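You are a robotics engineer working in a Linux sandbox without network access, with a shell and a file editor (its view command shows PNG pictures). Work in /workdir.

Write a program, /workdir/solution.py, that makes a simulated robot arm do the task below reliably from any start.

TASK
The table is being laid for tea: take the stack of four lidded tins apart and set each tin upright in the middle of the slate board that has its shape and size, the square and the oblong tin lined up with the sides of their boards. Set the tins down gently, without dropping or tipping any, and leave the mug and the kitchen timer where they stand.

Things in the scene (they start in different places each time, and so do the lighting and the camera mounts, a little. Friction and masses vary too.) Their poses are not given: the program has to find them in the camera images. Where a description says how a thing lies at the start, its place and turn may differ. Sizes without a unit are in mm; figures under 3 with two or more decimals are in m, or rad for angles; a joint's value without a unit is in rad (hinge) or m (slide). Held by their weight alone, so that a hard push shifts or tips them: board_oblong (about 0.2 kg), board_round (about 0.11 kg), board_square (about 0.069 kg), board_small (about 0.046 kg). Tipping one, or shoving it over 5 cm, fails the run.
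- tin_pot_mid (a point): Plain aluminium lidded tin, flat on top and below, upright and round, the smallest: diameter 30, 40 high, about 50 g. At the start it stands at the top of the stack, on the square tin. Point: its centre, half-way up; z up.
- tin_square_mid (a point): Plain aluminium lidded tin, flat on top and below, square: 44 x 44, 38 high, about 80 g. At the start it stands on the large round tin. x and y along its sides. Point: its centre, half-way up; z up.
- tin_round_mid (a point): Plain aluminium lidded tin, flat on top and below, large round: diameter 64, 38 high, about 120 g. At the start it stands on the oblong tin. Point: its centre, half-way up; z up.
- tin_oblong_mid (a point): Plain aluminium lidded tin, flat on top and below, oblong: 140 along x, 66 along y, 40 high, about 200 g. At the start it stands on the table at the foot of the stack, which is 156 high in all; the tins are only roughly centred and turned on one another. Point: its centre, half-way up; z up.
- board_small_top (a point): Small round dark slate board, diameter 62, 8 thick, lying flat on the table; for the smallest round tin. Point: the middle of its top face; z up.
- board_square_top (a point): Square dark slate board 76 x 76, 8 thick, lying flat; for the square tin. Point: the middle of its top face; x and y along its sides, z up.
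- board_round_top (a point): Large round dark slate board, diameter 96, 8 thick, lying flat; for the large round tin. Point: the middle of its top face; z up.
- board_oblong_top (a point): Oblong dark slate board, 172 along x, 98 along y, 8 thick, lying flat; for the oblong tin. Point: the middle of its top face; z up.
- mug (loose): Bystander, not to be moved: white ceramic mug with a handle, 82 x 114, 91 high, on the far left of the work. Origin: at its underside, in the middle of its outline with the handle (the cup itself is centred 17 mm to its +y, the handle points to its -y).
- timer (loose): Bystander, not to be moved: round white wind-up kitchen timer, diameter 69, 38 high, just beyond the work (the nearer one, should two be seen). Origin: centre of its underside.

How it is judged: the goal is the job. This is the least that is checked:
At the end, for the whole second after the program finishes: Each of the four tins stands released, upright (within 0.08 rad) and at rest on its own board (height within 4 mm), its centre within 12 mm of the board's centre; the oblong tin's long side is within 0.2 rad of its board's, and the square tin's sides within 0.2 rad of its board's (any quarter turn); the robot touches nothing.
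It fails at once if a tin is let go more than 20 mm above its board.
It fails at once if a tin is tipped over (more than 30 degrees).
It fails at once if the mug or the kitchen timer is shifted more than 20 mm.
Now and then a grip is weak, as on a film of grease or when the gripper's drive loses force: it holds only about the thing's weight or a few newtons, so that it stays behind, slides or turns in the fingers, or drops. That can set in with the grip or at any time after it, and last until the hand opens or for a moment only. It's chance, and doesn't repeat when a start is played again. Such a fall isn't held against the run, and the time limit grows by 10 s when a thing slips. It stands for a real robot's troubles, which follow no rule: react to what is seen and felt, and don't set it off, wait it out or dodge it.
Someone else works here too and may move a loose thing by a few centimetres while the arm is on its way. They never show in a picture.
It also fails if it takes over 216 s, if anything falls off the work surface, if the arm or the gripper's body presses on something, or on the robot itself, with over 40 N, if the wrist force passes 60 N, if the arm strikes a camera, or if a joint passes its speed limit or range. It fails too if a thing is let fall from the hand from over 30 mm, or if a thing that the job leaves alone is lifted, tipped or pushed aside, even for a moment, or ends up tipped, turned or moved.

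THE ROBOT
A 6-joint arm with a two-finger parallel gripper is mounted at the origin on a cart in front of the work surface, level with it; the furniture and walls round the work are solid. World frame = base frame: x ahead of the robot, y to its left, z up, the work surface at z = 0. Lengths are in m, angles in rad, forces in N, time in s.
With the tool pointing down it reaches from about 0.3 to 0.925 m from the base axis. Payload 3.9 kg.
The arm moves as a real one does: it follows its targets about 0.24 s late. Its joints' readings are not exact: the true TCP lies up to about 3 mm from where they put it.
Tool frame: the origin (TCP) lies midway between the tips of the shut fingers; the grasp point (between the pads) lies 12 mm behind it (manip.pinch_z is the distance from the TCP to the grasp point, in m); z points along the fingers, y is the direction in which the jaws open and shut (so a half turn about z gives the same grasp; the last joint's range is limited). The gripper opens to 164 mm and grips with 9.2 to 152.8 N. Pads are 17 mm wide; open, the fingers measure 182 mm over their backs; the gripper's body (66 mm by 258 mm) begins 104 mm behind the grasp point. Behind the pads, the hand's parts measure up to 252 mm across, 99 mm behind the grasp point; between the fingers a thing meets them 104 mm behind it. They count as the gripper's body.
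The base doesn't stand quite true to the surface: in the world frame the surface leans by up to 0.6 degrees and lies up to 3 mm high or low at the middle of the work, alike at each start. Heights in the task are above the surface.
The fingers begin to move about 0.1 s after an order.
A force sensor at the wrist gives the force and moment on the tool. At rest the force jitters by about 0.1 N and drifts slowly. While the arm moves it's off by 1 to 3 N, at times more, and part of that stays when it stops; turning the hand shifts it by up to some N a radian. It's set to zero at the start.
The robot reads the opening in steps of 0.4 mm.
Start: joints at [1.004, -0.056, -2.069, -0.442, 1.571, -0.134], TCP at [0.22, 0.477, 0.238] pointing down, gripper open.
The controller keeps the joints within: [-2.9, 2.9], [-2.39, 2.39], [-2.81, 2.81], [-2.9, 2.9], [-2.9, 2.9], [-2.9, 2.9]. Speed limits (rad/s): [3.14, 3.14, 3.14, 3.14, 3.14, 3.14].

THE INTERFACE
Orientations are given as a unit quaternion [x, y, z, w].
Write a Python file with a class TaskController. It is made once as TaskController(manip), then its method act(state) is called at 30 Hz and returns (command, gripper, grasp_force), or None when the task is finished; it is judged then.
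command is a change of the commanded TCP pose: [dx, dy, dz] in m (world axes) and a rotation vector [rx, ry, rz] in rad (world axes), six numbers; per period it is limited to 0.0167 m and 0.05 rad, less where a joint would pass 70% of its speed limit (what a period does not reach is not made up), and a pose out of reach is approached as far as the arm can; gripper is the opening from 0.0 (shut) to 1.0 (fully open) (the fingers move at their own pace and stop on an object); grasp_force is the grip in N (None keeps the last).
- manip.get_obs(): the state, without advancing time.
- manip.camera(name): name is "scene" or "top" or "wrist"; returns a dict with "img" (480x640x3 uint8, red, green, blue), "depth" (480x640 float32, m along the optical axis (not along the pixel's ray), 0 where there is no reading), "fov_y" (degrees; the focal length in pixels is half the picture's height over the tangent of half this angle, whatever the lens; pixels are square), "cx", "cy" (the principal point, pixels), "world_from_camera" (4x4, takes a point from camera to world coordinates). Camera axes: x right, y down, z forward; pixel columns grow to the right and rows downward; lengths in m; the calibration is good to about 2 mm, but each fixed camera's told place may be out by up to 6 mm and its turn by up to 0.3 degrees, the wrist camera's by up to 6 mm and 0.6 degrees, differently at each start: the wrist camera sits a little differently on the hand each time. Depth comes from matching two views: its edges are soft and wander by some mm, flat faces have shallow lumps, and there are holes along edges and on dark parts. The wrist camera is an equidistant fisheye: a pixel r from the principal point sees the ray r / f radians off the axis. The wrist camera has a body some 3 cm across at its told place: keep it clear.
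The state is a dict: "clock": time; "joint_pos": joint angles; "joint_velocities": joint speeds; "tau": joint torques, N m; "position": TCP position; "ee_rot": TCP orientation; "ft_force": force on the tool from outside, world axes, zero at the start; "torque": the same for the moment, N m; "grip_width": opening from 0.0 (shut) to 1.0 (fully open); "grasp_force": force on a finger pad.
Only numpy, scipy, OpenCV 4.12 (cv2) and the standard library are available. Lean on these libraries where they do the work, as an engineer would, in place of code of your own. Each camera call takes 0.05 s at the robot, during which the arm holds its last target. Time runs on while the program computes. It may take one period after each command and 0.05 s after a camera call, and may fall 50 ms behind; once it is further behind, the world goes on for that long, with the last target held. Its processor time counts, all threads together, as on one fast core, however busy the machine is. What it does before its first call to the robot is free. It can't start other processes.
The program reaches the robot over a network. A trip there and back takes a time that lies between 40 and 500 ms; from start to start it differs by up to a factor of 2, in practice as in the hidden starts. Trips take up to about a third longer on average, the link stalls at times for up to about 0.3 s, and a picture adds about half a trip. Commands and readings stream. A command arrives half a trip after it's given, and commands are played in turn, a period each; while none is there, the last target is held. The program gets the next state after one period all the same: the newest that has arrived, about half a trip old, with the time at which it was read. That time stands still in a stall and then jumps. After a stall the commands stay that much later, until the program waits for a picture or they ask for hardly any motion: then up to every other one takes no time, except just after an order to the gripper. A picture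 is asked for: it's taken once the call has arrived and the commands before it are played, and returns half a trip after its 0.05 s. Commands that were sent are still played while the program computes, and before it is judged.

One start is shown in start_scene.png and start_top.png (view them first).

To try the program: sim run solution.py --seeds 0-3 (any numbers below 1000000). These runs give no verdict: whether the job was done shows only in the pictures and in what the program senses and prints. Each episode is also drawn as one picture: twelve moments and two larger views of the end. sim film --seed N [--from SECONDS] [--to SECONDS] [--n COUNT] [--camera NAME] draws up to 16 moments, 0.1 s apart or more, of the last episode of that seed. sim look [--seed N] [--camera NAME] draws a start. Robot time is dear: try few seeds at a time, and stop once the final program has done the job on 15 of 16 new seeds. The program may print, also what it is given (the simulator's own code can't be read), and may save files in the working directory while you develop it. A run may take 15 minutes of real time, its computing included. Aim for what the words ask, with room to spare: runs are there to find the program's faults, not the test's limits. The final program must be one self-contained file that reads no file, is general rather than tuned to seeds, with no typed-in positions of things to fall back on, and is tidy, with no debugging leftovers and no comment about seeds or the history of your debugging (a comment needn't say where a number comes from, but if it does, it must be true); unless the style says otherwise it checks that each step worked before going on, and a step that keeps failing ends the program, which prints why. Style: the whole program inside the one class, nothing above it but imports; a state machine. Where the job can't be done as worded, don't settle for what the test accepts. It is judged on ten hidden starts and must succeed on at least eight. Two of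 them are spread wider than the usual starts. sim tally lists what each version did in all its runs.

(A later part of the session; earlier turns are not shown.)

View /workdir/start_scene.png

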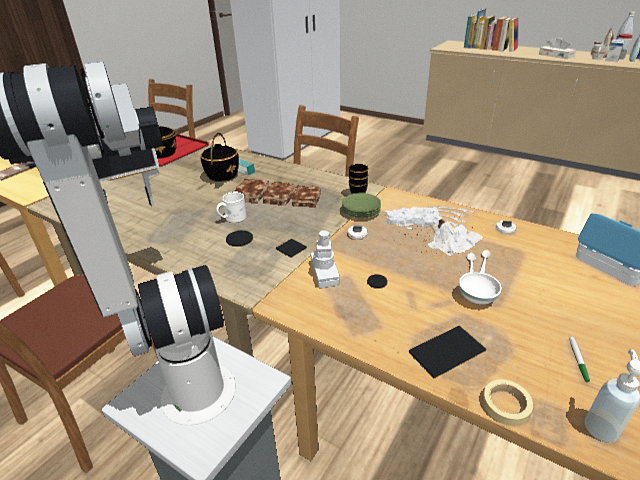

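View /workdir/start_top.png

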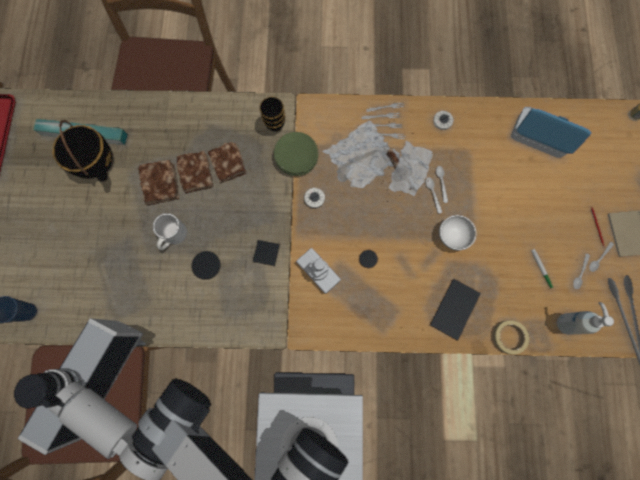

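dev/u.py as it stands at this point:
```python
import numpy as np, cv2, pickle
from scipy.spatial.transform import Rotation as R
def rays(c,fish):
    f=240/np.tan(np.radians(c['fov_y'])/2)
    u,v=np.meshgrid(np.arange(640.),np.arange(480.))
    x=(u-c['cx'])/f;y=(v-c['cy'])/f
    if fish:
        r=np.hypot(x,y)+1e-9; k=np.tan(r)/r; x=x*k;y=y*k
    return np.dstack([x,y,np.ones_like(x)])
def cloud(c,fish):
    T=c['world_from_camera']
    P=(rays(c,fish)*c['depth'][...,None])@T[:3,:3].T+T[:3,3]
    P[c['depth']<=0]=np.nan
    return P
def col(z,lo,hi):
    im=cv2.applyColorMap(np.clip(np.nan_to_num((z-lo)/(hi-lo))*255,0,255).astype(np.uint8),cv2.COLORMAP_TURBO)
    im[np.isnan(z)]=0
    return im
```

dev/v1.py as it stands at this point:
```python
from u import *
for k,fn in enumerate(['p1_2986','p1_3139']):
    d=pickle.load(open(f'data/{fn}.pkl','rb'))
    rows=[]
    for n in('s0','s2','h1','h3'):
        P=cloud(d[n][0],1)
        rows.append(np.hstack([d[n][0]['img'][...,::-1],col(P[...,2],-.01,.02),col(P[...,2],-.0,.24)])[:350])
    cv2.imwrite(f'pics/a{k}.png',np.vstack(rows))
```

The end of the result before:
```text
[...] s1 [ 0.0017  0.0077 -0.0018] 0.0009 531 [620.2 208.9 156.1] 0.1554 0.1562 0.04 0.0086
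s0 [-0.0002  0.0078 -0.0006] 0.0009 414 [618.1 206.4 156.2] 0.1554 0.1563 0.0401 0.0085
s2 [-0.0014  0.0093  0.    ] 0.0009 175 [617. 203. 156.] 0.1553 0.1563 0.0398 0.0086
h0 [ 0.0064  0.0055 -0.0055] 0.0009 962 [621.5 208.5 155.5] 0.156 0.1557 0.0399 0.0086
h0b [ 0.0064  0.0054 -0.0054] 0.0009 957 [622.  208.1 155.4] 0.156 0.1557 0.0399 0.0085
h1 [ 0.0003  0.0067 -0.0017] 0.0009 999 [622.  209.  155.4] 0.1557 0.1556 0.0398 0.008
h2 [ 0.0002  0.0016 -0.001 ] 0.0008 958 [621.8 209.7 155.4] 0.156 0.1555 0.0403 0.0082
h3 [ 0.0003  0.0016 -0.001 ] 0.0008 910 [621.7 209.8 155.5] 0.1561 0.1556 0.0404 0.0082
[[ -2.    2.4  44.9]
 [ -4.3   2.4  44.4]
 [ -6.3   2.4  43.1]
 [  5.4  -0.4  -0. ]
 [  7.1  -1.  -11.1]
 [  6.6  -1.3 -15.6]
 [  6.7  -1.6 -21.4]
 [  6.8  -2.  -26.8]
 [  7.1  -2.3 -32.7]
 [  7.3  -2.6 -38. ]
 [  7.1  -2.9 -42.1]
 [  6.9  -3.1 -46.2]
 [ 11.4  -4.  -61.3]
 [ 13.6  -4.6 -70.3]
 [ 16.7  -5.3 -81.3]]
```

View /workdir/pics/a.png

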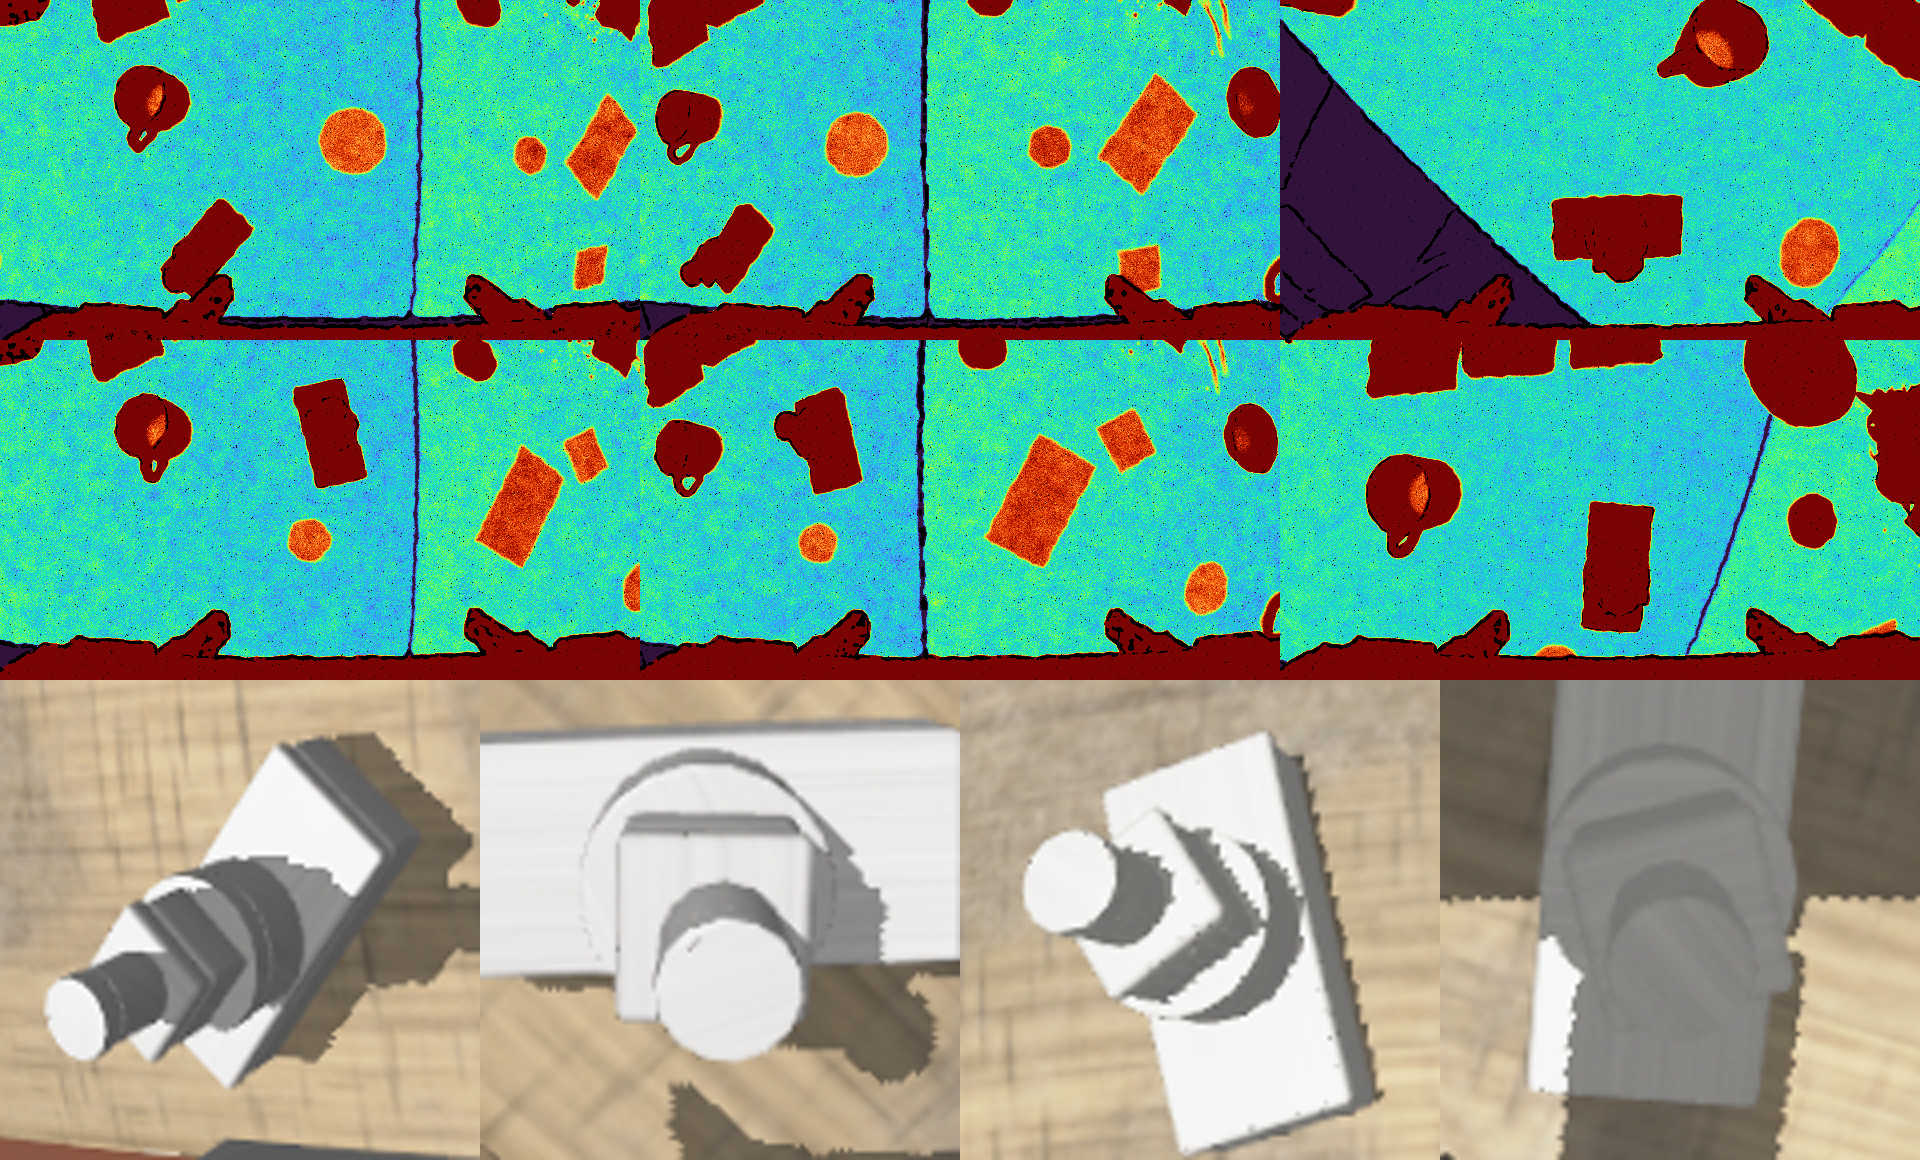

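```bash
cd /workdir; cat > solution.py <<'E'
from collections import Counter
from types import SimpleNamespace

import cv2
import numpy as np
from scipy import ndimage
from scipy.spatial.transform import Rotation


class TaskController:
    """Takes a stack of four tins apart and sets each tin on its own board.

    A state machine: each state is a generator that yields one arm command per
    period and returns the next state.

    survey -> choose -> approach -> grasp -> lift -> carry -> align -> set_down
    -> release -> verify -> choose ... -> inspect.  The first approach goes through
    calibrate; a tin that is missing or has been lost leads to search.

    Everything is found in the wrist camera's depth picture, as a flat face of known
    outline.  A hand pose is (x, y, z, yaw, pitch), pointing down at pitch 0.
    """

    # Top of the stack first.  `turn` is the turn that maps the outline on itself (0: round).
    TINS = {
        "small tin": SimpleNamespace(size=(0.030, 0.030), height=0.040, turn=0.0, board=(0.062, 0.062)),
        "square tin": SimpleNamespace(size=(0.044, 0.044), height=0.038, turn=np.pi / 2, board=(0.076, 0.076)),
        "round tin": SimpleNamespace(size=(0.064, 0.064), height=0.038, turn=0.0, board=(0.096, 0.096)),
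        "oblong tin": SimpleNamespace(size=(0.140, 0.066), height=0.040, turn=np.pi, board=(0.172, 0.098)),
    }
    BOARD_HEIGHT = 0.008

    RATE = 30
    REACH = (0.30, 0.90)
    MAX_OPENING = 0.164
    FINGER_SIZE = 0.012         # half width of a finger, and its thickness, with some room
    BODY_HALF_SIZE = (0.040, 0.135)
    BODY_ABOVE_TIPS = 0.105
    MAX_TWIST = 2.0             # hand yaw away from the radial direction

    # Hand poses from which the camera covers the arm's reach, near part first.
    VIEWPOINTS = ((0.42, 0.2, 0.32, 0, 0), (0.42, -0.2, 0.32, 0, 0),
                  (0.62, -0.2, 0.32, 0, 0), (0.62, 0.2, 0.32, 0, 0))
    MAP_CELL = 0.005
    MAP_ORIGIN = np.array([0.1, -1.1])
    MAP_SHAPE = (200, 440)

    TRAVEL_SPEED = 0.30
    CARRY_SPEED = 0.14
    NEAR_SPEED = 0.06
    REACH_IN_SPEED = 0.025
    TOUCH_SPEED = 0.003
    TURN_SPEED = 1.0

    GRIP_FORCE = 30.0
    GRIP_DEPTH = 0.024          # fingertips below the lid
    JAW_ROOM = 0.013            # between each open finger and the tin
    LOOK_HEIGHT = 0.050         # fingertips above the lid for a first look
    ENTRY_HEIGHT = 0.018        # and for the last look before gripping
    CLEARANCE = 0.028           # under a carried tin
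    TOUCH_FORCE = 2.0
    BUMP_FORCE = 7.0

    NEARBY = 0.09               # search radius round a thing's last known place
    PLACE_TOLERANCE = 0.005
    TURN_TOLERANCE = 0.08
    MAX_TRIES = 5

    def __init__(self, manip):
        self.manip = manip
        self.obs = None
        self.pose = None                    # commanded hand pose
        self.opening = self.MAX_OPENING
        self.camera_error = None            # in the tool frame, once calibrated
        self.relief = np.full(self.MAP_SHAPE, np.nan, np.float32)   # highest z seen per cell
        self.lids = {}                      # last seen top face of each tin
        self.boards = {}                    # last seen top face of each tin's board
        self.placed = set()
        self.name = None                    # the tin being worked on
        self.stack = None                   # xy of the stack
        self.hold = None                    # how the tin sits in the hand
        self.tries = Counter()
        self.machine = self.run()

    def act(self, state):
        self.obs = state
        if self.pose is None:
            x_axis = Rotation.from_quat(state["ee_rot"]).apply([1, 0, 0])
            self.pose = np.r_[state["position"], np.arctan2(x_axis[1], x_axis[0]), 0.0]
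        command = next(self.machine, None)
        if command is None:
            return None
        return command, self.opening / self.MAX_OPENING, self.GRIP_FORCE

    def run(self):
        state = self.survey
        while state is not None:
            state = yield from state()

    @property
    def tin(self):
        return self.TINS[self.name]

    def say(self, text):
        print(f"[{self.obs['clock']:5.1f} s] {self.name or 'table'}: {text}")

    def retry(self, why, state):
        """Go on with `state`, or end the program if this trouble keeps coming back."""
        self.tries[self.name, why] += 1
        if self.tries[self.name, why] >= self.MAX_TRIES:
            self.say(f"giving up, {self.MAX_TRIES} times: {why}")
            return None
        self.say(why)
        return state

    # ------------------------------------------------------------------ states

    def survey(self):
        """Look over the table until the stack and all the boards have been seen."""
        first = next(iter(self.TINS))
        for count, viewpoint in enumerate(self.VIEWPOINTS, 1):
            yield from self.travel(viewpoint)
            view = self.look()
            middle = view.camera[:3, 3][:2]
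            self.keep_better(self.lids, first, self.find_lid(view, first, middle, 0.5, [self.stack_level(first)]))
            for name in self.TINS:
                self.keep_better(self.boards, name, self.find_board(view, name, middle, 0.5))
            if count >= 2 and self.lids and len(self.boards) == len(self.TINS):
                self.stack = self.lids[first].centre[:2]
                return self.choose
        return self.retry("the stack or a board is not in sight", self.survey)

    def choose(self):
        """Take up the highest tin that is not yet in its place."""
        yield from self.wait(0)
        self.name = next((name for name in self.TINS if name not in self.placed), None)
        if self.name is None:
            return self.inspect
        if self.name not in self.lids:
            level = self.stack_level(self.name)
            self.lids[self.name] = SimpleNamespace(centre=np.r_[self.stack, level], level=level, yaw=None)
        return self.approach

    def approach(self):
        """Get the open hand just above the tin, looking again until the two line up."""
        lid = self.lids[self.name]
        self.opening = self.MAX_OPENING
        yaw = self.hand_yaw(lid) if self.camera_error is not None else self.bearing(lid.centre) + np.pi / 2
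        yield from self.travel(self.above(lid, self.LOOK_HEIGHT, yaw))
        for _ in range(self.MAX_TRIES):
            lid = self.find_lid(self.look(), self.name, lid.centre[:2], self.NEARBY, [lid.level])
            if lid is None:
                return self.retry("not where it was expected", self.search)
            self.lids[self.name] = lid
            if self.camera_error is None:
                return self.calibrate
            goal = self.above(lid, self.ENTRY_HEIGHT, self.hand_yaw(lid))
            if np.linalg.norm(goal[:3] - self.pose[:3]) < 0.005 and abs(goal[3] - self.pose[3]) < 0.15:
                return self.grasp
            yield from self.move([np.r_[goal[:2], max(goal[2], self.pose[2]), goal[3:]], goal], 2 * self.NEAR_SPEED)
        return self.retry("cannot line up with it", self.approach)

    def calibrate(self):
        """Turn the hand above the lid: a misplaced camera makes the lid seem to circle."""
        lid = self.lids[self.name]
        rows, seen = [], []
        for twist in (np.pi / 2, 0.0, -np.pi / 2):
            yield from self.move([self.above(lid, self.LOOK_HEIGHT, self.bearing(lid.centre) + twist)], self.NEAR_SPEED)
            face = self.find_lid(self.look(), self.name, lid.centre[:2], self.NEARBY, [lid.level])
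            if face is None:
                return self.retry("not where it was expected", self.search)
            rows.append(np.c_[np.eye(2), self.attitude(self.pose).as_matrix()[:2, :2]])
            seen.append(face.centre[:2])
        rows, seen = np.vstack(rows), np.concatenate(seen)
        fit = np.linalg.lstsq(rows, seen, rcond=None)[0]
        if np.abs(rows @ fit - seen).max() > 0.002:
            return self.retry("the calibration views disagree", self.approach)
        self.camera_error = np.r_[fit[2:], 0.0]
        lid.centre[:2] = fit[:2]
        return self.approach

    def grasp(self):
        """Reach down round the tin and close on it."""
        lid, width = self.lids[self.name], self.tin.size[1]
        if abs(lid.level - self.stack_level(self.name)) < 0.004 and self.name not in self.tries:
            self.stack = lid.centre[:2]
        self.opening = width + 2 * self.JAW_ROOM
        entry = self.above(lid, self.ENTRY_HEIGHT, self.hand_yaw(lid))
        yield from self.move([entry], self.NEAR_SPEED)
        yield from self.wait_until(lambda: self.grip_width() < self.opening + 0.004, 1.0)
        inside = self.above(lid, -self.GRIP_DEPTH, entry[3])
        if (yield from self.move([inside], self.REACH_IN_SPEED, self.pushed_up(self.BUMP_FORCE))):
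            yield from self.move([entry], self.TRAVEL_SPEED)
            return self.retry("a finger met something", self.approach)
        yield from self.move_fingers(width - 0.004)
        self.opening = 0.0
        yield from self.wait_until(self.grip_is_firm, 1.5)
        yield from self.wait(0.3)
        if not self.grip_is_firm():
            yield from self.let_go()
            return self.retry("no firm grip", self.approach)
        self.erase_from_relief(lid)
        return self.lift

    def lift(self):
        """Raise the tin a little and see that it has come along."""
        self.tries[self.name] += 1
        start = self.pose.copy()
        yield from self.move([start + [0, 0, self.CLEARANCE, 0, 0]], self.NEAR_SPEED, self.tin_is_gone)
        self.hold = self.find_hold(self.look(with_relief=False))
        if self.hold is None or self.tin_is_gone():
            return self.retry("it slipped out on lifting", self.lower_back(start[2]) if not self.tin_is_gone() else self.search)
        if abs(self.hold.depth - self.GRIP_DEPTH) > 0.004:
            return self.retry("it slid on lifting", self.lower_back(start[2] + self.GRIP_DEPTH - self.hold.depth))
        return self.carry

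    def lower_back(self, z):
        """The state that puts a badly held tin back down, with the hand ending at about `z`."""
        def state():
            yield from self.touch_down(z)
            yield from self.let_go()
            return self.search
        return state

    def carry(self):
        """Take the tin to its board, low over the table so that a slip does little harm."""
        goal = self.pose_on_board(self.boards[self.name])
        if (yield from self.move(self.low_route(goal), self.CARRY_SPEED, self.tin_is_gone)):
            return self.retry("it slipped out on the way", self.search)
        return self.align

    def align(self):
        """Look at board and tin together, and shift until the tin is over the middle."""
        for _ in range(self.MAX_TRIES):
            view = self.look(with_relief=False)
            if self.tin_is_gone():
                return self.retry("it slipped out on the way", self.search)
            self.hold = self.find_hold(view) or self.hold
            board = self.find_board(view, self.name, self.boards[self.name].centre[:2], self.NEARBY)
            if board is None:
                self.say("its board is hidden, stepping back")
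                back = self.attitude(self.pose).apply([-0.03, 0, 0])
                yield from self.move([self.pose + np.r_[back[:2], 0.02, 0, 0]], self.NEAR_SPEED)
                continue
            self.boards[self.name] = board
            goal = self.pose_on_board(board)
            shift = np.linalg.norm(goal[:2] - self.pose[:2])
            goal[2] = max(self.pose[2], goal[2] + self.CLEARANCE / 2)
            yield from self.move([goal], self.NEAR_SPEED, self.tin_is_gone)
            if shift < 0.012:
                return self.set_down
        self.say("giving up, its board cannot be found")
        return None

    def set_down(self):
        """Lower the tin until the board is felt, and open the hand."""
        board = self.boards[self.name]
        felt = yield from self.touch_down(self.pose_on_board(board)[2])
        if self.tin_is_gone():
            return self.retry("it slipped out over its board", self.search)
        if not felt:
            hold = self.find_hold(self.look(with_relief=False))
            if hold is not None and self.pose[2] + hold.foot[2] - board.centre[2] > 0.002:
                self.hold = hold
                return self.retry("the board was not felt", self.set_down)
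        yield from self.let_go()
        level = self.BOARD_HEIGHT + self.tin.height
        self.lids[self.name] = SimpleNamespace(centre=board.centre + [0, 0, self.tin.height], level=level, yaw=board.yaw)
        return self.verify

    def verify(self):
        """See from close by whether the tin stands in the middle of its board."""
        lid = self.lids[self.name]
        self.opening = self.MAX_OPENING
        yield from self.travel(self.above(lid, self.LOOK_HEIGHT, self.nearest_yaw(lid.centre, None, 0.0)))
        offset, turn = self.placement_error(self.look(), self.name)
        if offset > self.PLACE_TOLERANCE or turn > self.TURN_TOLERANCE:
            return self.retry("not squarely on its board", self.approach)
        self.say(f"on its board, {1000 * offset:.1f} mm from the middle, turned {turn:.3f} rad")
        self.placed.add(self.name)
        return self.choose

    def search(self):
        """Find a tin that is not where it should be: nearby first, then all over the table."""
        if self.tin_is_gone() or self.opening > 0:
            yield from self.move([self.pose + [0, 0, self.LOOK_HEIGHT, 0, -self.pose[4]]], self.CARRY_SPEED)
        self.opening = self.MAX_OPENING
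        overhead = np.r_[self.pose[:2], 0.22, self.nearest_yaw(self.pose, None, 0.0), 0.0]
        levels = np.arange(self.tin.height, self.stack_level(self.name) + self.BOARD_HEIGHT + 0.001, 0.004)
        for viewpoint, radius in [(overhead, 0.25)] + [(viewpoint, 0.4) for viewpoint in self.VIEWPOINTS]:
            yield from self.travel(viewpoint)
            view = self.look()
            lid = self.find_lid(view, self.name, view.camera[:2, 3], radius, levels)
            if lid is not None:
                self.lids[self.name] = lid
                return self.approach
        self.say("giving up, it is not standing anywhere in sight")
        return None

    def inspect(self):
        """Look over the laid table once more; go back to anything that seems disturbed."""
        doubtful = set(self.TINS)
        for viewpoint in sorted(self.VIEWPOINTS[:2], key=lambda pose: abs(pose[1] - self.pose[1])):
            yield from self.travel(viewpoint)
            view = self.look()
            for name in list(doubtful):
                offset, turn = self.placement_error(view, name)
                if offset < 1.5 * self.PLACE_TOLERANCE and turn < 1.5 * self.TURN_TOLERANCE:
                    doubtful.remove(name)
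        for name in doubtful:
            if not self.tries[name, "rechecked"]:
                self.tries[name, "rechecked"] = 1
                self.name = name
                self.placed.remove(name)
                return self.verify
        self.say("all four tins are on their boards")
        return None

    # ------------------------------------------------------------------ motion

    @staticmethod
    def attitude(pose):
        return Rotation.from_euler("ZYX", [pose[3], pose[4], np.pi])

    @staticmethod
    def bearing(point):
        return np.arctan2(point[1], point[0])

    @staticmethod
    def above(face, height, yaw):
        return np.r_[face.centre + [0, 0, height], yaw, 0.0]

    def step_to(self, pose):
        """The command that takes the commanded pose to `pose`."""
        turn = self.attitude(pose) * self.attitude(self.pose).inv()
        command = np.r_[pose[:3] - self.pose[:3], turn.as_rotvec()]
        self.pose = np.array(pose, float)
        return command

    def wait(self, seconds):
        yield from self.wait_until(lambda: False, seconds)

    def wait_until(self, done, seconds):
        for _ in range(round(seconds * self.RATE)):
            if done():
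                return
            yield np.zeros(6)

    def has_arrived(self):
        turn = Rotation.from_quat(self.obs["ee_rot"]) * self.attitude(self.pose).inv()
        return (np.linalg.norm(self.obs["position"] - self.pose[:3]) < 0.0015 and turn.magnitude() < 0.01
                and np.abs(self.obs["joint_velocities"]).max() < 0.02)

    def move(self, waypoints, speed, stop=lambda: False):
        """Go smoothly through the waypoints and come to rest; True if `stop` cut it short."""
        poses = np.vstack([self.pose, *waypoints])
        legs = np.diff(poses, axis=0)
        seconds = np.maximum(np.linalg.norm(legs[:, :3], axis=1) / speed,
                             np.abs(legs[:, 3:]).max(axis=1) / self.TURN_SPEED)
        knots = np.r_[0, np.cumsum(seconds * self.RATE + 1e-6)]
        ramp = 7 if knots[-1] > 6 else 2
        ticks = np.arange(-ramp, knots[-1] + ramp + 1)
        path = np.column_stack([np.interp(ticks, knots, column) for column in poses.T])
        for pose in ndimage.gaussian_filter1d(path, ramp / 2, axis=0, mode="nearest", radius=ramp)[1:]:
            if stop():
                return True
            yield self.step_to(pose)
        yield from self.wait_until(lambda: stop() or self.has_arrived(), 2.0)
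        return stop()

    def travel(self, goal):
        """Move the empty hand to `goal`, well above whatever lies on the way."""
        goal = np.array(goal, float)
        line = np.linspace(self.pose[:2], goal[:2], 40)
        height = self.LOOK_HEIGHT - 0.01 + self.highest_near(line, 0.13).max()
        if np.linalg.norm(goal[:2] - self.pose[:2]) < 0.02:
            height = goal[2]
        leave, arrive = self.pose.copy(), goal.copy()
        leave[2], arrive[2] = max(leave[2], height), max(arrive[2], height)
        yield from self.move([leave, arrive, goal], self.TRAVEL_SPEED)

    def pushed_up(self, limit):
        """A test for the upward force on the hand growing by `limit` from what it is now."""
        rest = self.obs["ft_force"][2]
        return lambda: self.obs["ft_force"][2] - rest > limit

    def touch_down(self, z):
        """Lower the held tin, creeping past the hand height `z`; True if it was felt to land."""
        def at(height):
            return np.r_[self.pose[:2], height, self.pose[3:]]

        felt = False
        if self.pose[2] > z + 0.003:
            felt = yield from self.move([at(z + 0.003)], self.REACH_IN_SPEED, self.pushed_up(self.BUMP_FORCE))
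        if not felt:
            felt = yield from self.move([at(z - 0.004)], self.TOUCH_SPEED, self.pushed_up(self.TOUCH_FORCE))
        if felt:
            yield from self.move([at(self.obs["position"][2] - 0.0005)], self.TRAVEL_SPEED)
        return felt

    def move_fingers(self, opening):
        steps = int(abs(opening - self.opening) / 0.04 * self.RATE) + 2
        for self.opening in np.linspace(self.opening, opening, steps):
            yield np.zeros(6)

    def let_go(self):
        """Open the fingers and draw them up clear of the tin."""
        self.opening = self.grip_width()
        yield from self.move_fingers(self.tin.size[1] + 2 * self.JAW_ROOM)
        yield from self.wait_until(lambda: self.grip_width() > self.opening - 0.004, 1.5)
        yield from self.move([self.pose + [0, 0, self.GRIP_DEPTH + self.LOOK_HEIGHT, 0, 0]], self.CARRY_SPEED)

    def grip_width(self):
        return self.obs["grip_width"] * self.MAX_OPENING

    def grip_is_firm(self):
        return abs(self.grip_width() - self.tin.size[1]) < 0.004 and self.obs["grasp_force"] > 0.6 * self.GRIP_FORCE

    def tin_is_gone(self):
        return self.grip_width() < 0.4 * self.tin.size[1]

    # ---------------------------------------------------------------- planning

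    def stack_level(self, name):
        """Height of a tin's lid above the table while it is in the stack."""
        names = list(self.TINS)
        return sum(self.TINS[other].height for other in names[names.index(name):])

    def nearest_yaw(self, place, yaw, turn, cost=lambda yaw: 0.0):
        """The hand yaw that fits an outline at `place`, suits the wrist and takes least turning."""
        if yaw is None or not turn:
            yaw, turn = self.pose[3], np.pi / 12
        options = yaw + turn * np.arange(-24, 25)
        options = options[np.abs(options - self.bearing(place)) <= self.MAX_TWIST]
        return min(options, key=lambda option: abs(option - self.pose[3]) + cost(option))

    def hand_yaw(self, lid):
        """The yaw for gripping a tin that keeps fingers and body clear of its neighbours."""
        cells = np.argwhere(self.relief > lid.centre[2] - self.GRIP_DEPTH - 0.004)
        rise = self.relief[tuple(cells.T)] - (lid.centre[2] - self.GRIP_DEPTH)
        around = self.MAP_ORIGIN + (cells + 0.5) * self.MAP_CELL - lid.centre[:2]
        inner = self.tin.size[1] / 2 + 0.008

        def crowding(yaw):
            x, y = np.abs(self.turned(around, -yaw)).T
            fingers = (x < self.FINGER_SIZE + 0.004) & (y > inner) & (y < inner + self.JAW_ROOM + self.FINGER_SIZE)
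            body = (x < self.BODY_HALF_SIZE[0]) & (y < self.BODY_HALF_SIZE[1]) & (rise > self.BODY_ABOVE_TIPS)
            return max(0, np.count_nonzero(fingers | body) - 1)

        return self.nearest_yaw(lid.centre, lid.yaw, self.tin.turn, crowding)

    def pose_on_board(self, board):
        """The hand pose that has the held tin standing level in the middle of the board."""
        yaw = self.nearest_yaw(board.centre, board.yaw, self.tin.turn)
        pose = np.r_[0, 0, 0, yaw, self.hold.pitch]
        pose[:3] = board.centre - self.attitude(pose).apply(self.hold.foot_in_tool)
        return pose

    def highest_near(self, places, radius):
        """The highest z seen within `radius` of each place."""
        reach = round(radius / self.MAP_CELL)
        disc = cv2.getStructuringElement(cv2.MORPH_ELLIPSE, (2 * reach + 1,) * 2)
        grown = cv2.dilate(np.nan_to_num(self.relief).clip(0), disc)
        cells = (places - self.MAP_ORIGIN) / self.MAP_CELL - 0.5
        return ndimage.map_coordinates(grown, np.moveaxis(cells, -1, 0), order=0, mode="nearest")

    def low_route(self, goal):
        """Waypoints to above `goal` that follow the relief, round tall things rather than over."""
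        start = self.pose
        share = np.linspace(0, 1, 80)[:, None]
        sideways = self.turned(goal[:2] - start[:2], np.pi / 2) * np.sin(np.pi * share)
        bulges = np.array([0, 0.1, -0.1, 0.2, -0.2, 0.3, -0.3])
        routes = np.repeat([start + share * (goal - start)], len(bulges), axis=0)
        routes[..., :2] += bulges[:, None, None] * sideways

        hang = -self.hold.foot[2]
        girth = max(np.hypot(*self.tin.size) / 2, self.tin.size[1] / 2 + self.FINGER_SIZE)
        floor = np.maximum(self.highest_near(routes[..., :2], girth + 0.02) + hang,
                           self.highest_near(routes[..., :2], self.BODY_HALF_SIZE[1] + 0.02) - self.BODY_ABOVE_TIPS)
        floor = np.maximum(floor, goal[2]) + self.CLEARANCE
        legs = np.linalg.norm(np.diff(routes[..., :2], axis=1), axis=2)
        along = np.pad(np.cumsum(legs, axis=1), ((0, 0), (1, 0)))
        apart = np.abs(along[:, :, None] - along[:, None, :])
        routes[..., 2] = (floor[:, None, :] - 2.0 * apart).max(axis=2)

        nearest_edge = min(start[0], goal[0]) - 0.01
        radius = np.linalg.norm(routes[..., :2], axis=2)
        strays = ((routes[..., 0] < nearest_edge) | (radius > self.REACH[1])).any(axis=1)
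        cost = along[:, -1] + 30 * ((routes[:, 1:, 2] - routes[..., 2].min()) * legs).sum(axis=1) + 100 * strays
        return routes[np.argmin(cost)]

    def erase_from_relief(self, lid):
        """Take a gripped tin out of the relief map."""
        cells = np.moveaxis(np.indices(self.MAP_SHAPE), 0, -1)
        around = self.MAP_ORIGIN + (cells + 0.5) * self.MAP_CELL - lid.centre[:2]
        within = self.outline_distance(around, self.tin.size, self.tin.turn, lid.yaw) < 0.015
        self.relief[within] = np.minimum(self.relief[within], lid.centre[2] - self.tin.height)

    # -------------------------------------------------------------- perception

    @staticmethod
    def turned(xy, angle):
        cos, sin = np.cos(angle), np.sin(angle)
        return xy @ np.array([[cos, sin], [-sin, cos]])

    @staticmethod
    def plane_z(plane, xy):
        return xy @ plane[:2] + plane[2]

    def outline_distance(self, xy, size, turn, yaw):
        """How far points lie outside a disc or a rectangle about the origin (negative: inside)."""
        if not turn:
            return np.linalg.norm(xy, axis=-1) - size[0] / 2
        return (np.abs(self.turned(xy, -yaw)) - np.array(size) / 2).max(axis=-1)

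    def fit_plane(self, points, plane, tolerances):
        """Refit z = ax + by + c to the points within each of the narrowing tolerances."""
        for tolerance in tolerances:
            near = points[np.abs(points[:, 2] - self.plane_z(plane, points[:, :2])) < tolerance]
            if len(near) < 20:
                return None
            plane = np.linalg.lstsq(np.c_[near[:, :2], np.ones(len(near))], near[:, 2], rcond=None)[0]
        return plane

    def look(self, with_relief=True):
        """Take a wrist picture: its points in the world, and the table's plane among them."""
        shot = self.manip.camera("wrist")
        depth = cv2.medianBlur(shot["depth"], 3)
        depth[depth <= 0] = np.nan
        focal = depth.shape[0] / 2 / np.tan(np.radians(shot["fov_y"]) / 2)
        principal = np.array([shot["cx"], shot["cy"]])
        camera = np.array(shot["world_from_camera"])
        if self.camera_error is not None:
            camera[:3, 3] -= self.attitude(self.pose).apply(self.camera_error)

        rows, columns = np.indices(depth.shape, dtype=np.float32)
        x, y = (columns - principal[0]) / focal, (rows - principal[1]) / focal
        angle = np.hypot(x, y) + 1e-9
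        scale = depth * np.tan(angle) / angle
        points = cv2.transform(np.dstack([x * scale, y * scale, depth]).astype(np.float32), camera[:3])
        sample = points[::4, ::4].reshape(-1, 3)
        sample = sample[np.abs(sample[:, 2]) < 0.025]
        table = self.fit_plane(sample, np.r_[0, 0, np.median(sample[:, 2])], (0.012, 0.005, 0.003, 0.002, 0.002))
        if with_relief:
            self.update_relief(points)
        return SimpleNamespace(points=points, table=table, camera=camera, focal=focal, principal=principal)

    def update_relief(self, points):
        """Overwrite the map where this picture sees, leaving out the hand and its blurred rim."""
        near_hand = np.linalg.norm(points[..., :2] - self.pose[:2], axis=2) < 0.2
        hand = near_hand & (points[..., 2] > self.pose[2] - 0.008)
        points = points[(cv2.dilate(hand.astype(np.uint8), np.ones((15, 15))) == 0) & (points[..., 2] > -0.03)]
        cells = np.floor((points[:, :2] - self.MAP_ORIGIN) / self.MAP_CELL).astype(int)
        inside = ((cells >= 0) & (cells < self.MAP_SHAPE)).all(axis=1)
        fresh = np.full(self.MAP_SHAPE, -np.inf, np.float32)
        np.maximum.at(fresh, tuple(cells[inside].T), points[inside, 2])
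        self.relief = np.where(np.isfinite(fresh), fresh, self.relief)

    def points_behind(self, view, plane, centre, radius, cell):
        """A grid on the plane, and the point that the camera sees through each of its cells."""
        steps = np.arange(-round(radius / cell), round(radius / cell) + 1) * cell
        grid = np.stack(np.meshgrid(centre[0] + steps, centre[1] + steps), axis=-1)
        local = (np.dstack([grid, self.plane_z(plane, grid)]) - view.camera[:3, 3]) @ view.camera[:3, :3]
        off_axis = np.hypot(local[..., 0], local[..., 1]) + 1e-9
        pixels = local[..., :2] * (view.focal * np.arctan2(off_axis, local[..., 2]) / off_axis)[..., None]
        pixels = (pixels + view.principal).astype(np.float32)
        return grid, cv2.remap(view.points, pixels, None, cv2.INTER_NEAREST, borderValue=(np.nan,) * 3)

    def match(self, view, plane, size, turn, centre, radius, cell, yaws):
        """Slide an outline over the plane to where it best fits the face seen in that plane.

        A cell is on the face, open (something lower shows through it) or hidden.  Hidden
        cells count for nothing, so a face is found even when part of it is covered.
        """
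        half = np.hypot(*size) / 2 + 0.008
        grid, seen = self.points_behind(view, plane, centre, radius + half, cell)
        rise = seen[..., 2] - self.plane_z(plane, seen[..., :2])
        on_face = (np.abs(rise) < 0.004).astype(np.float32)
        is_open = (rise <= -0.004).astype(np.float32)
        area = size[0] * size[1] * (1 if turn else np.pi / 4) / cell ** 2
        if on_face.sum() < 0.15 * area:
            return None
        reach = round(half / cell)
        offsets = np.stack(np.meshgrid(*[np.arange(-reach, reach + 1) * cell] * 2), axis=-1)
        best = None
        for yaw in yaws if turn else [0.0]:
            distance = self.outline_distance(offsets, size, turn, yaw)
            inside = np.clip(0.5 - distance / 0.004, 0, 1).astype(np.float32)
            rim = np.clip(0.5 - (distance - 0.006) / 0.004, 0, 1).astype(np.float32) - inside
            score = (cv2.matchTemplate(on_face, inside - 2 * rim, cv2.TM_CCORR)
                     - cv2.matchTemplate(is_open, 2 * inside, cv2.TM_CCORR)) / area
            _, peak, _, (column, row) = cv2.minMaxLoc(score)
            if best is None or peak > best.score:
                best = SimpleNamespace(score=peak, yaw=yaw, row=row, column=column, distance=distance)
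        window = np.s_[best.row:best.row + 2 * reach + 1, best.column:best.column + 2 * reach + 1]
        core, beyond = best.distance < -0.002, (best.distance > 0.002) & (best.distance < 0.008)
        shown = on_face[window][core].sum()
        wrong = is_open[window][core].sum() + on_face[window][beyond].sum()
        xy = grid[best.row + reach, best.column + reach]
        return SimpleNamespace(centre=np.r_[xy, self.plane_z(plane, xy)], yaw=best.yaw, score=best.score,
                               level=self.plane_z(plane - view.table, xy), plane=plane,
                               shown=shown / core.sum(), misfit=wrong / max(shown, 1), points=seen[window][core])

    def coarse_match(self, view, level, size, turn, centre, radius):
        yaws = np.arange(0, turn, np.pi / 18)
        cell = 0.002 if radius <= self.NEARBY or size[0] < 0.05 else 0.003
        return self.match(view, view.table + [0, 0, level], size, turn, centre, radius, cell, yaws)

    def fine_match(self, view, face, plane, size, turn):
        yaws = face.yaw + np.linspace(-0.14, 0.14, 15)
        return self.match(view, plane, size, turn, face.centre[:2], 0.008, 0.001, yaws)

    def in_reach(self, face):
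        return self.REACH[0] - 0.02 < np.linalg.norm(face.centre[:2]) < self.REACH[1]

    def find_board(self, view, name, centre, radius):
        tin = self.TINS[name]
        face = self.coarse_match(view, self.BOARD_HEIGHT, tin.board, tin.turn, centre, radius)
        face = face and self.fine_match(view, face, face.plane, tin.board, tin.turn)
        least = 0.15 if radius <= self.NEARBY else 0.7
        return face if face and face.shown > least and face.misfit < 0.08 and self.in_reach(face) else None

    def find_lid(self, view, name, centre, radius, levels):
        """The tin's top face, at about one of the given heights above the table."""
        tin = self.TINS[name]
        faces = [self.coarse_match(view, level, tin.size, tin.turn, centre, radius) for level in levels]
        for face in sorted(filter(None, faces), key=lambda face: -face.score)[:4]:
            plane = self.fit_plane(face.points, face.plane, (0.006, 0.004, 0.003))
            if plane is None or np.hypot(*plane[:2]) > 0.4:
                continue
            face = self.fine_match(view, face, plane, tin.size, tin.turn)
            if face and face.shown > 0.55 and face.misfit < 0.1 and self.in_reach(face):
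                return face
        return None

    def find_hold(self, view):
        """How the tin sits between the fingers, from the part of its lid that shows there."""
        tin, attitude = self.tin, self.attitude(self.pose)
        points = view.points[np.abs(view.points[..., 2] - self.pose[2] - 0.02) < 0.06]
        x, y, z = attitude.inv().apply(points - self.pose[:3]).T
        points = points[(x > -0.004) & (x < 0.35 * tin.size[0]) & (np.abs(y) < 0.3 * tin.size[1]) & (z < 0.02)]
        if len(points) < 50:
            return None
        plane = self.fit_plane(points, np.r_[0, 0, np.median(points[:, 2])], (0.02, 0.005, 0.003))
        if plane is None:
            return None
        face = self.match(view, plane, tin.size, tin.turn, self.pose[:2], 0.02, 0.001, [self.pose[3]])
        if face is None or face.shown < 0.25 or face.misfit > 0.15:
            return None
        normal = attitude.inv().apply([plane[0], plane[1], -1.0])
        pitch = np.arctan2(-normal[0], normal[2])
        if abs(pitch) * tin.size[0] < 0.005:
            pitch = 0.0
        lid = attitude.inv().apply(face.centre - self.pose[:3]) * [1, 0, 1]
        foot = lid + tin.height * np.array([-np.sin(pitch), 0, np.cos(pitch)])
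        return SimpleNamespace(depth=-lid[2], pitch=-pitch, foot_in_tool=foot, foot=attitude.apply(foot))

    def placement_error(self, view, name):
        """A tin's distance from its board's middle and its turn on it; infinite if not on it."""
        tin, level = self.TINS[name], self.BOARD_HEIGHT + self.TINS[name].height
        lid = self.find_lid(view, name, self.lids[name].centre[:2], self.NEARBY, [level])
        board = self.find_board(view, name, self.boards[name].centre[:2], self.NEARBY)
        if lid is None or board is None or abs(lid.level - level) > 0.003:
            return np.inf, np.inf
        turn = abs((lid.yaw - board.yaw + tin.turn / 2) % tin.turn - tin.turn / 2) if tin.turn else 0.0
        return np.linalg.norm(lid.centre[:2] - board.centre[:2]), turn

    @staticmethod
    def keep_better(faces, name, face):
        if face is not None and (name not in faces or face.score > faces[name].score):
            faces[name] = face
E
cat > dev/off.py <<'E'
import sys,time; sys.path.insert(0,'/workdir')
from u import *
from solution import TaskController as T
class M:
    def camera(s,n): return s.c
def show(f): return None if f is None else (np.round(f.centre*1e3,1).tolist(),round(float(f.yaw),2),'lv%.4f sc%.2f sh%.2f mis%.3f'%(f.level,f.score,f.shown,f.misfit))
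def setup(t,c,st):
    t.manip.c=c; x=R.from_quat(st['ee_rot']).apply([1,0,0]); t.pose=np.r_[st['position'],np.arctan2(x[1],x[0]),0]; t.obs=st
if __name__=='__main__':
  for fn in['p1_2986','p1_3139']:
    d=pickle.load(open(f'data/{fn}.pkl','rb')); t=T(M())
    for n in('s1','s2','h0','h1','h2'):
        setup(t,*d[n]); t0=time.process_time(); v=t.look(); t1=time.process_time()
        print(n,'lid',show(t.find_lid(v,'small tin',v.camera[:2,3],.5 if n[0]=='s' else .12,[.156])))
        if n[0]=='s':
            for k in t.TINS: print('   ',k,show(t.find_board(v,k,v.camera[:2,3],.5)))
        print('   time',t1-t0,time.process_time()-t1)
        if n[0]=='s':
          for k in list(t.TINS):
            t0=time.process_time();print('   false?',k,show(t.find_lid(v,k,v.camera[:2,3],.4,np.arange(t.TINS[k].height,t.stack_level(k)+.009,.004))),round(time.process_time()-t0,2))
    print(t.attitude(np.r_[0,0,0,0,.2]).as_matrix())
E
OMP_NUM_THREADS=1 python3 dev/off.py
```

```text
s1 lid ([400.0, 387.7, 151.2], 0.0, 'lv0.1562 sc0.52 sh0.99 mis0.014')
    small tin ([549.0, -107.3, 4.5], 0.0, 'lv0.0080 sc0.78 sh1.00 mis0.002')
    square tin ([361.0, -267.3, 3.9], 0.13, 'lv0.0080 sc0.80 sh1.00 mis0.009')
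    round tin ([555.0, 175.7, 4.1], 0.0, 'lv0.0080 sc0.86 sh1.00 mis0.000')
    oblong tin ([581.0, -269.3, 4.9], 2.52, 'lv0.0080 sc0.88 sh1.00 mis0.009')
   time 0.056995704000000036 0.20419927
   false? small tin ([400.0, 387.7, 151.2], 0.0, 'lv0.1562 sc0.52 sh0.99 mis0.014') 0.31
   false? square tin None 0.51
   false? round tin None 0.08
   false? oblong tin None 0.25
s2 lid None
    small tin ([547.0, -107.2, 0.8], 0.0, 'lv0.0080 sc0.79 sh1.00 mis0.002')
    square tin ([360.0, -269.2, 0.5], 0.17, 'lv0.0080 sc0.83 sh1.00 mis0.004')
    round tin ([553.0, 173.8, 0.8], 0.0, 'lv0.0080 sc0.85 sh1.00 mis0.004')
    oblong tin ([580.0, -271.2, 0.9], 2.52, 'lv0.0080 sc0.90 sh1.00 mis0.001')
   time 0.03743235900000008 0.1941643099999999
   false? small tin None 0.25
   false? square tin None 0.24
   false? round tin None 0.05
   false? oblong tin None 0.11
h0 lid ([397.9, 393.3, 152.8], 0.0, 'lv0.1565 sc0.54 sh0.99 mis0.008')
   time 0.025317010000000195 0.0031977519999997206
h1 lid ([401.5, 386.5, 152.7], 0.0, 'lv0.1566 sc0.60 sh1.00 mis0.000')
   time 0.027005791000000112 0.0033359129999999126
h2 lid ([409.0, 389.9, 152.8], 0.0, 'lv0.1564 sc0.58 sh1.00 mis0.000')
   time 0.020101914999999693 0.0031145630000000146
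[[ 9.80066578e-01  2.43299760e-17 -1.98669331e-01]
 [ 1.54074396e-33 -1.00000000e+00 -1.22464680e-16]
 [-1.98669331e-01  1.20023540e-16 -9.80066578e-01]]
s1 lid ([620.0, 208.8, 156.2], 0.0, 'lv0.1554 sc0.42 sh0.99 mis0.010')
    small tin ([470.0, 237.8, 8.8], 0.0, 'lv0.0080 sc0.77 sh1.00 mis0.003')
    square tin ([628.0, -225.2, 5.5], 0.54, 'lv0.0080 sc0.79 sh1.00 mis0.020')
    round tin None
    oblong tin ([529.0, -93.2, 6.4], 2.68, 'lv0.0080 sc0.89 sh1.00 mis0.002')
   time 0.03286944500000022 0.19400627000000004
   false? small tin ([620.0, 208.8, 156.3], 0.0, 'lv0.1555 sc0.44 sh0.99 mis0.006') 0.29
   false? square tin None 0.52
   false? round tin None 0.08
   false? oblong tin None 0.25
s2 lid ([615.0, 203.8, 155.9], 0.0, 'lv0.1549 sc0.17 sh0.91 mis0.098')
    small tin ([467.0, 232.8, 9.5], 0.0, 'lv0.0080 sc0.76 sh1.00 mis0.006')
    square tin ([626.0, -228.2, 5.0], 0.56, 'lv0.0080 sc0.84 sh1.00 mis0.001')
    round tin ([394.0, -403.2, 3.7], 0.0, 'lv0.0080 sc0.82 sh0.94 mis0.003')
    oblong tin ([525.0, -96.2, 6.4], 2.68, 'lv0.0080 sc0.90 sh1.00 mis0.002')
   time 0.029068682000000123 0.1954940040000004
   false? small tin ([616.0, 203.8, 155.9], 0.0, 'lv0.1549 sc0.35 sh0.98 mis0.022') 0.33
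   false? square tin ([616.0, 203.8, 116.9], 0.66, 'lv0.1158 sc0.35 sh0.56 mis0.016') 0.58
   false? round tin None 0.07
   false? oblong tin ([616.0, 203.8, 40.7], 0.25, 'lv0.0397 sc0.42 sh0.58 mis0.018') 0.15
h0 lid ([621.1, 208.9, 155.7], 0.0, 'lv0.1561 sc0.65 sh1.00 mis0.000')
   time 0.0249559399999999 0.003365181999999578
h1 lid ([621.7, 209.0, 155.7], 0.0, 'lv0.1558 sc0.57 sh1.00 mis0.000')
   time 0.025820829999999795 0.0035503129999998606
h2 lid ([621.9, 209.2, 155.6], 0.0, 'lv0.1560 sc0.51 sh1.00 mis0.000')
   time 0.02541421899999996 0.0032813029999996246
[[ 9.80066578e-01  2.43299760e-17 -1.98669331e-01]
 [ 1.54074396e-33 -1.00000000e+00 -1.22464680e-16]
 [-1.98669331e-01  1.20023540e-16 -9.80066578e-01]]
```

```bash
cd /workdir; python3 - <<'E'
s=open('solution.py').read()
s=s.replace(" < 0.004 and self.name not in self.tries:"," < 0.004:").replace("        self.tries[self.name] += 1\n","")
open('solution.py','w').write(s)
E
cat > dev/wrap.txt <<'E'

Base=TaskController
import pickle,os,time
class TaskController(Base):
    def __init__(s,m):
        s.shots=[];s.log=[];s.cur='';s.tr=[]
        class M:
            def camera(_,n):
                c=m.camera(n); s.shots.append((c,dict(s.obs),s.pose.copy(),s.cur,s.name,s.camera_error)); return c
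        super().__init__(M())
        s.id='%06d'%(time.time_ns()//1000%1000000)
    def run(s):
        state=s.survey
        while state is not None:
            s.cur=state.__name__; s.tr.append('%s@%.0f'%(s.cur[:5],s.obs['clock']))
            state=yield from state()
    def find_hold(s,v):
        h=super().find_hold(v)
        s.tr.append('<None>' if h is None else '<d%.1f x%.1f p%.2f w%.1f F%.0f>'%(h.depth*1e3,h.foot_in_tool[0]*1e3,h.pitch,s.grip_width()*1e3,s.obs['grasp_force']))
        return h
    def touch_down(s,z):
        f=yield from super().touch_down(z)
        s.tr.append('<felt%d %.1f>'%(f,(s.obs['position'][2]-z)*1e3)); return f
    def say(s,t):
        if VERB or 'on its board,' not in t: print('   ',' '.join(s.tr))
        s.tr=[]; super().say(t)
    def act(s,st):
        r=super().act(st)
        s.log.append((dict(st),s.pose.copy(),s.cur,s.name,s.opening))
        if r is None:
            print('id',s.id,'cam',s.camera_error is not None and np.round(s.camera_error*1e3,1))
            pickle.dump((s.shots,s.log),open('/workdir/data/r%s.pkl'%s.id,'wb'))
        return r
E
cat > dev/go.sh <<'E'
cd /workdir; (cat solution.py dev/wrap.txt; echo "VERB=${2:-1}") > dev/logged.py; sim run dev/logged.py --seeds $1
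E
time bash dev/go.sh 0-2
```

```text
seed 0: ran (105.27 s, 1.41 s of it while the program computed)
  peaks (forces smoothed over 0.04 s; joint_speed as a share of its limit): {'wrist_N': 13.16, 'joint_speed': 0.32}
  printed:
        surve@0 choos@5 appro@5 calib@8 appro@15 grasp@17 lift@23 <d23.4 x0.0 p-0.00 w29.4 F30> carry@24 align@28 <d23.7 x0.0 p-0.00 w29.4 F30> set_d@29 <felt1 -0.0> verif@35
    [ 35.6 s] small tin: on its board, 0.0 mm from the middle, turned 0.000 rad
        choos@36 appro@36 grasp@40 lift@45 <d23.5 x0.0 p-0.00 w43.8 F30> carry@46 align@51 <d23.7 x0.0 p-0.00 w43.8 F30> <d23.6 x0.0 p-0.00 w43.8 F30> set_d@53 <felt1 0.0> verif@59
    [ 59.5 s] square tin: on its board, 1.4 mm from the middle, turned 0.020 rad
        choos@60 appro@60 grasp@64 lift@69 <d23.5 x-0.0 p-0.00 w63.7 F30> carry@71 align@73 <d23.8 x-0.0 p-0.00 w63.7 F30> set_d@74 <felt1 0.6> verif@81
    [ 80.8 s] round tin: on its board, 1.0 mm from the middle, turned 0.000 rad
        choos@81 appro@81 grasp@84 lift@89 <d23.3 x0.0 p-0.00 w65.6 F30> carry@91 align@94 <d23.5 x0.9 p-0.00 w65.6 F30>
    [ 94.5 s] oblong tin: its board is hidden, stepping back
        <d23.4 x0.9 p-0.00 w65.6 F30> <d23.5 x0.0 p-0.00 w65.6 F30>
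    [ 98.2 s] oblong tin: its board is hidden, stepping back
        <d23.4 x0.9 p-0.00 w65.6 F30> <d23.6 x0.0 p-0.00 w65.6 F30>
    [101.9 s] oblong tin: its board is hidden, stepping back
        
    [103.7 s] oblong tin: giving up, its board cannot be found
    id 819705 cam [-3.1  1.7  0. ]
seed 1: ran (110.25 s, 1.48 s of it while the program computed)
  peaks (forces smoothed over 0.04 s; joint_speed as a share of its limit): {'wrist_N': 10.63, 'joint_speed': 0.35}
  printed:
        surve@0 choos@5 appro@5 calib@8 appro@15 grasp@18 lift@23 <d23.8 x-1.0 p-0.00 w29.4 F30> carry@24 align@28 <d23.9 x0.0 p-0.00 w29.4 F30> set_d@29 <felt1 0.8> verif@35
    [ 35.6 s] small tin: on its board, 0.0 mm from the middle, turned 0.000 rad
        choos@36 appro@36 grasp@40 lift@45 <d23.7 x0.2 p-0.00 w43.8 F30> carry@47 align@50 <d23.8 x0.0 p-0.00 w43.8 F30> set_d@51 <felt1 0.7> verif@58
    [ 57.8 s] square tin: on its board, 1.0 mm from the middle, turned 0.040 rad
        choos@58 appro@58 grasp@62 lift@67 <d23.5 x0.0 p-0.00 w63.7 F30> carry@68 align@73 <d18.5 x0.0 p-0.00 w63.7 F30> set_d@74 <felt1 1.0> verif@80
    [ 80.4 s] round tin: on its board, 2.2 mm from the middle, turned 0.000 rad
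        choos@80 appro@80 grasp@85 lift@90 <d23.4 x-0.0 p-0.00 w65.6 F30> carry@92 align@95 <d23.5 x1.0 p-0.00 w65.6 F30> set_d@96 <felt1 0.4> verif@103
    [102.7 s] oblong tin: on its board, 1.0 mm from the middle, turned 0.000 rad
        choos@103 inspe@103
    [108.4 s] table: all four tins are on their boards
    id 807244 cam [-2.4 -3.7  0. ]
seed 2: ran (114.47 s, 1.22 s of it while the program computed)
  peaks (forces smoothed over 0.04 s; joint_speed as a share of its limit): {'wrist_N': 13.32, 'joint_speed': 0.32}; upsets: ['board_oblong was moved 19 mm at 30.5 s']
  printed:
        surve@0 choos@5 appro@5 calib@9 appro@16 grasp@19 lift@24 <d23.8 x-0.7 p-0.00 w29.4 F30> carry@26 align@31 <d24.0 x-0.7 p-0.00 w29.4 F30> set_d@32 <felt1 1.1> verif@38
    [ 38.5 s] small tin: on its board, 2.2 mm from the middle, turned 0.000 rad
        choos@38 appro@38 grasp@43 lift@49 <d23.8 x-0.7 p-0.00 w43.8 F30> carry@50 align@56 <d24.0 x-0.9 p-0.00 w43.8 F30> set_d@57 <felt1 1.0> verif@64
    [ 63.8 s] square tin: on its board, 2.2 mm from the middle, turned 0.020 rad
        choos@64 appro@64 grasp@69 lift@74 <d23.8 x0.0 p-0.00 w63.7 F30> carry@76 align@79 <d23.9 x-0.9 p-0.00 w63.7 F30> set_d@80 <felt1 0.8> verif@86
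    [ 86.6 s] round tin: on its board, 2.2 mm from the middle, turned 0.000 rad
        choos@87 appro@87 grasp@91 lift@96 <d23.8 x0.7 p-0.00 w65.6 F30> carry@97 align@104 <d23.9 x-0.6 p-0.00 w65.6 F30> <d23.9 x-0.6 p-0.00 w65.6 F30>
    [105.6 s] oblong tin: its board is hidden, stepping back
        <d23.7 x0.8 p-0.00 w65.6 F30> <d23.9 x0.8 p-0.00 w65.6 F30>
    [109.2 s] oblong tin: its board is hidden, stepping back
        <d23.7 x0.8 p-0.00 w65.6 F30>
    [113.0 s] oblong tin: giving up, its board cannot be found
    id 921735 cam [-4.9  2.2  0. ]
seed 0 drawn, picture: /workdir/pics/film_8_0.png
seed 1 drawn, picture: /workdir/pics/film_8_1.png
seed 2 drawn, picture: /workdir/pics/film_8_2.png
3 run

real	1m0.571s
user	0m0.021s
sys	0m0.011s
```

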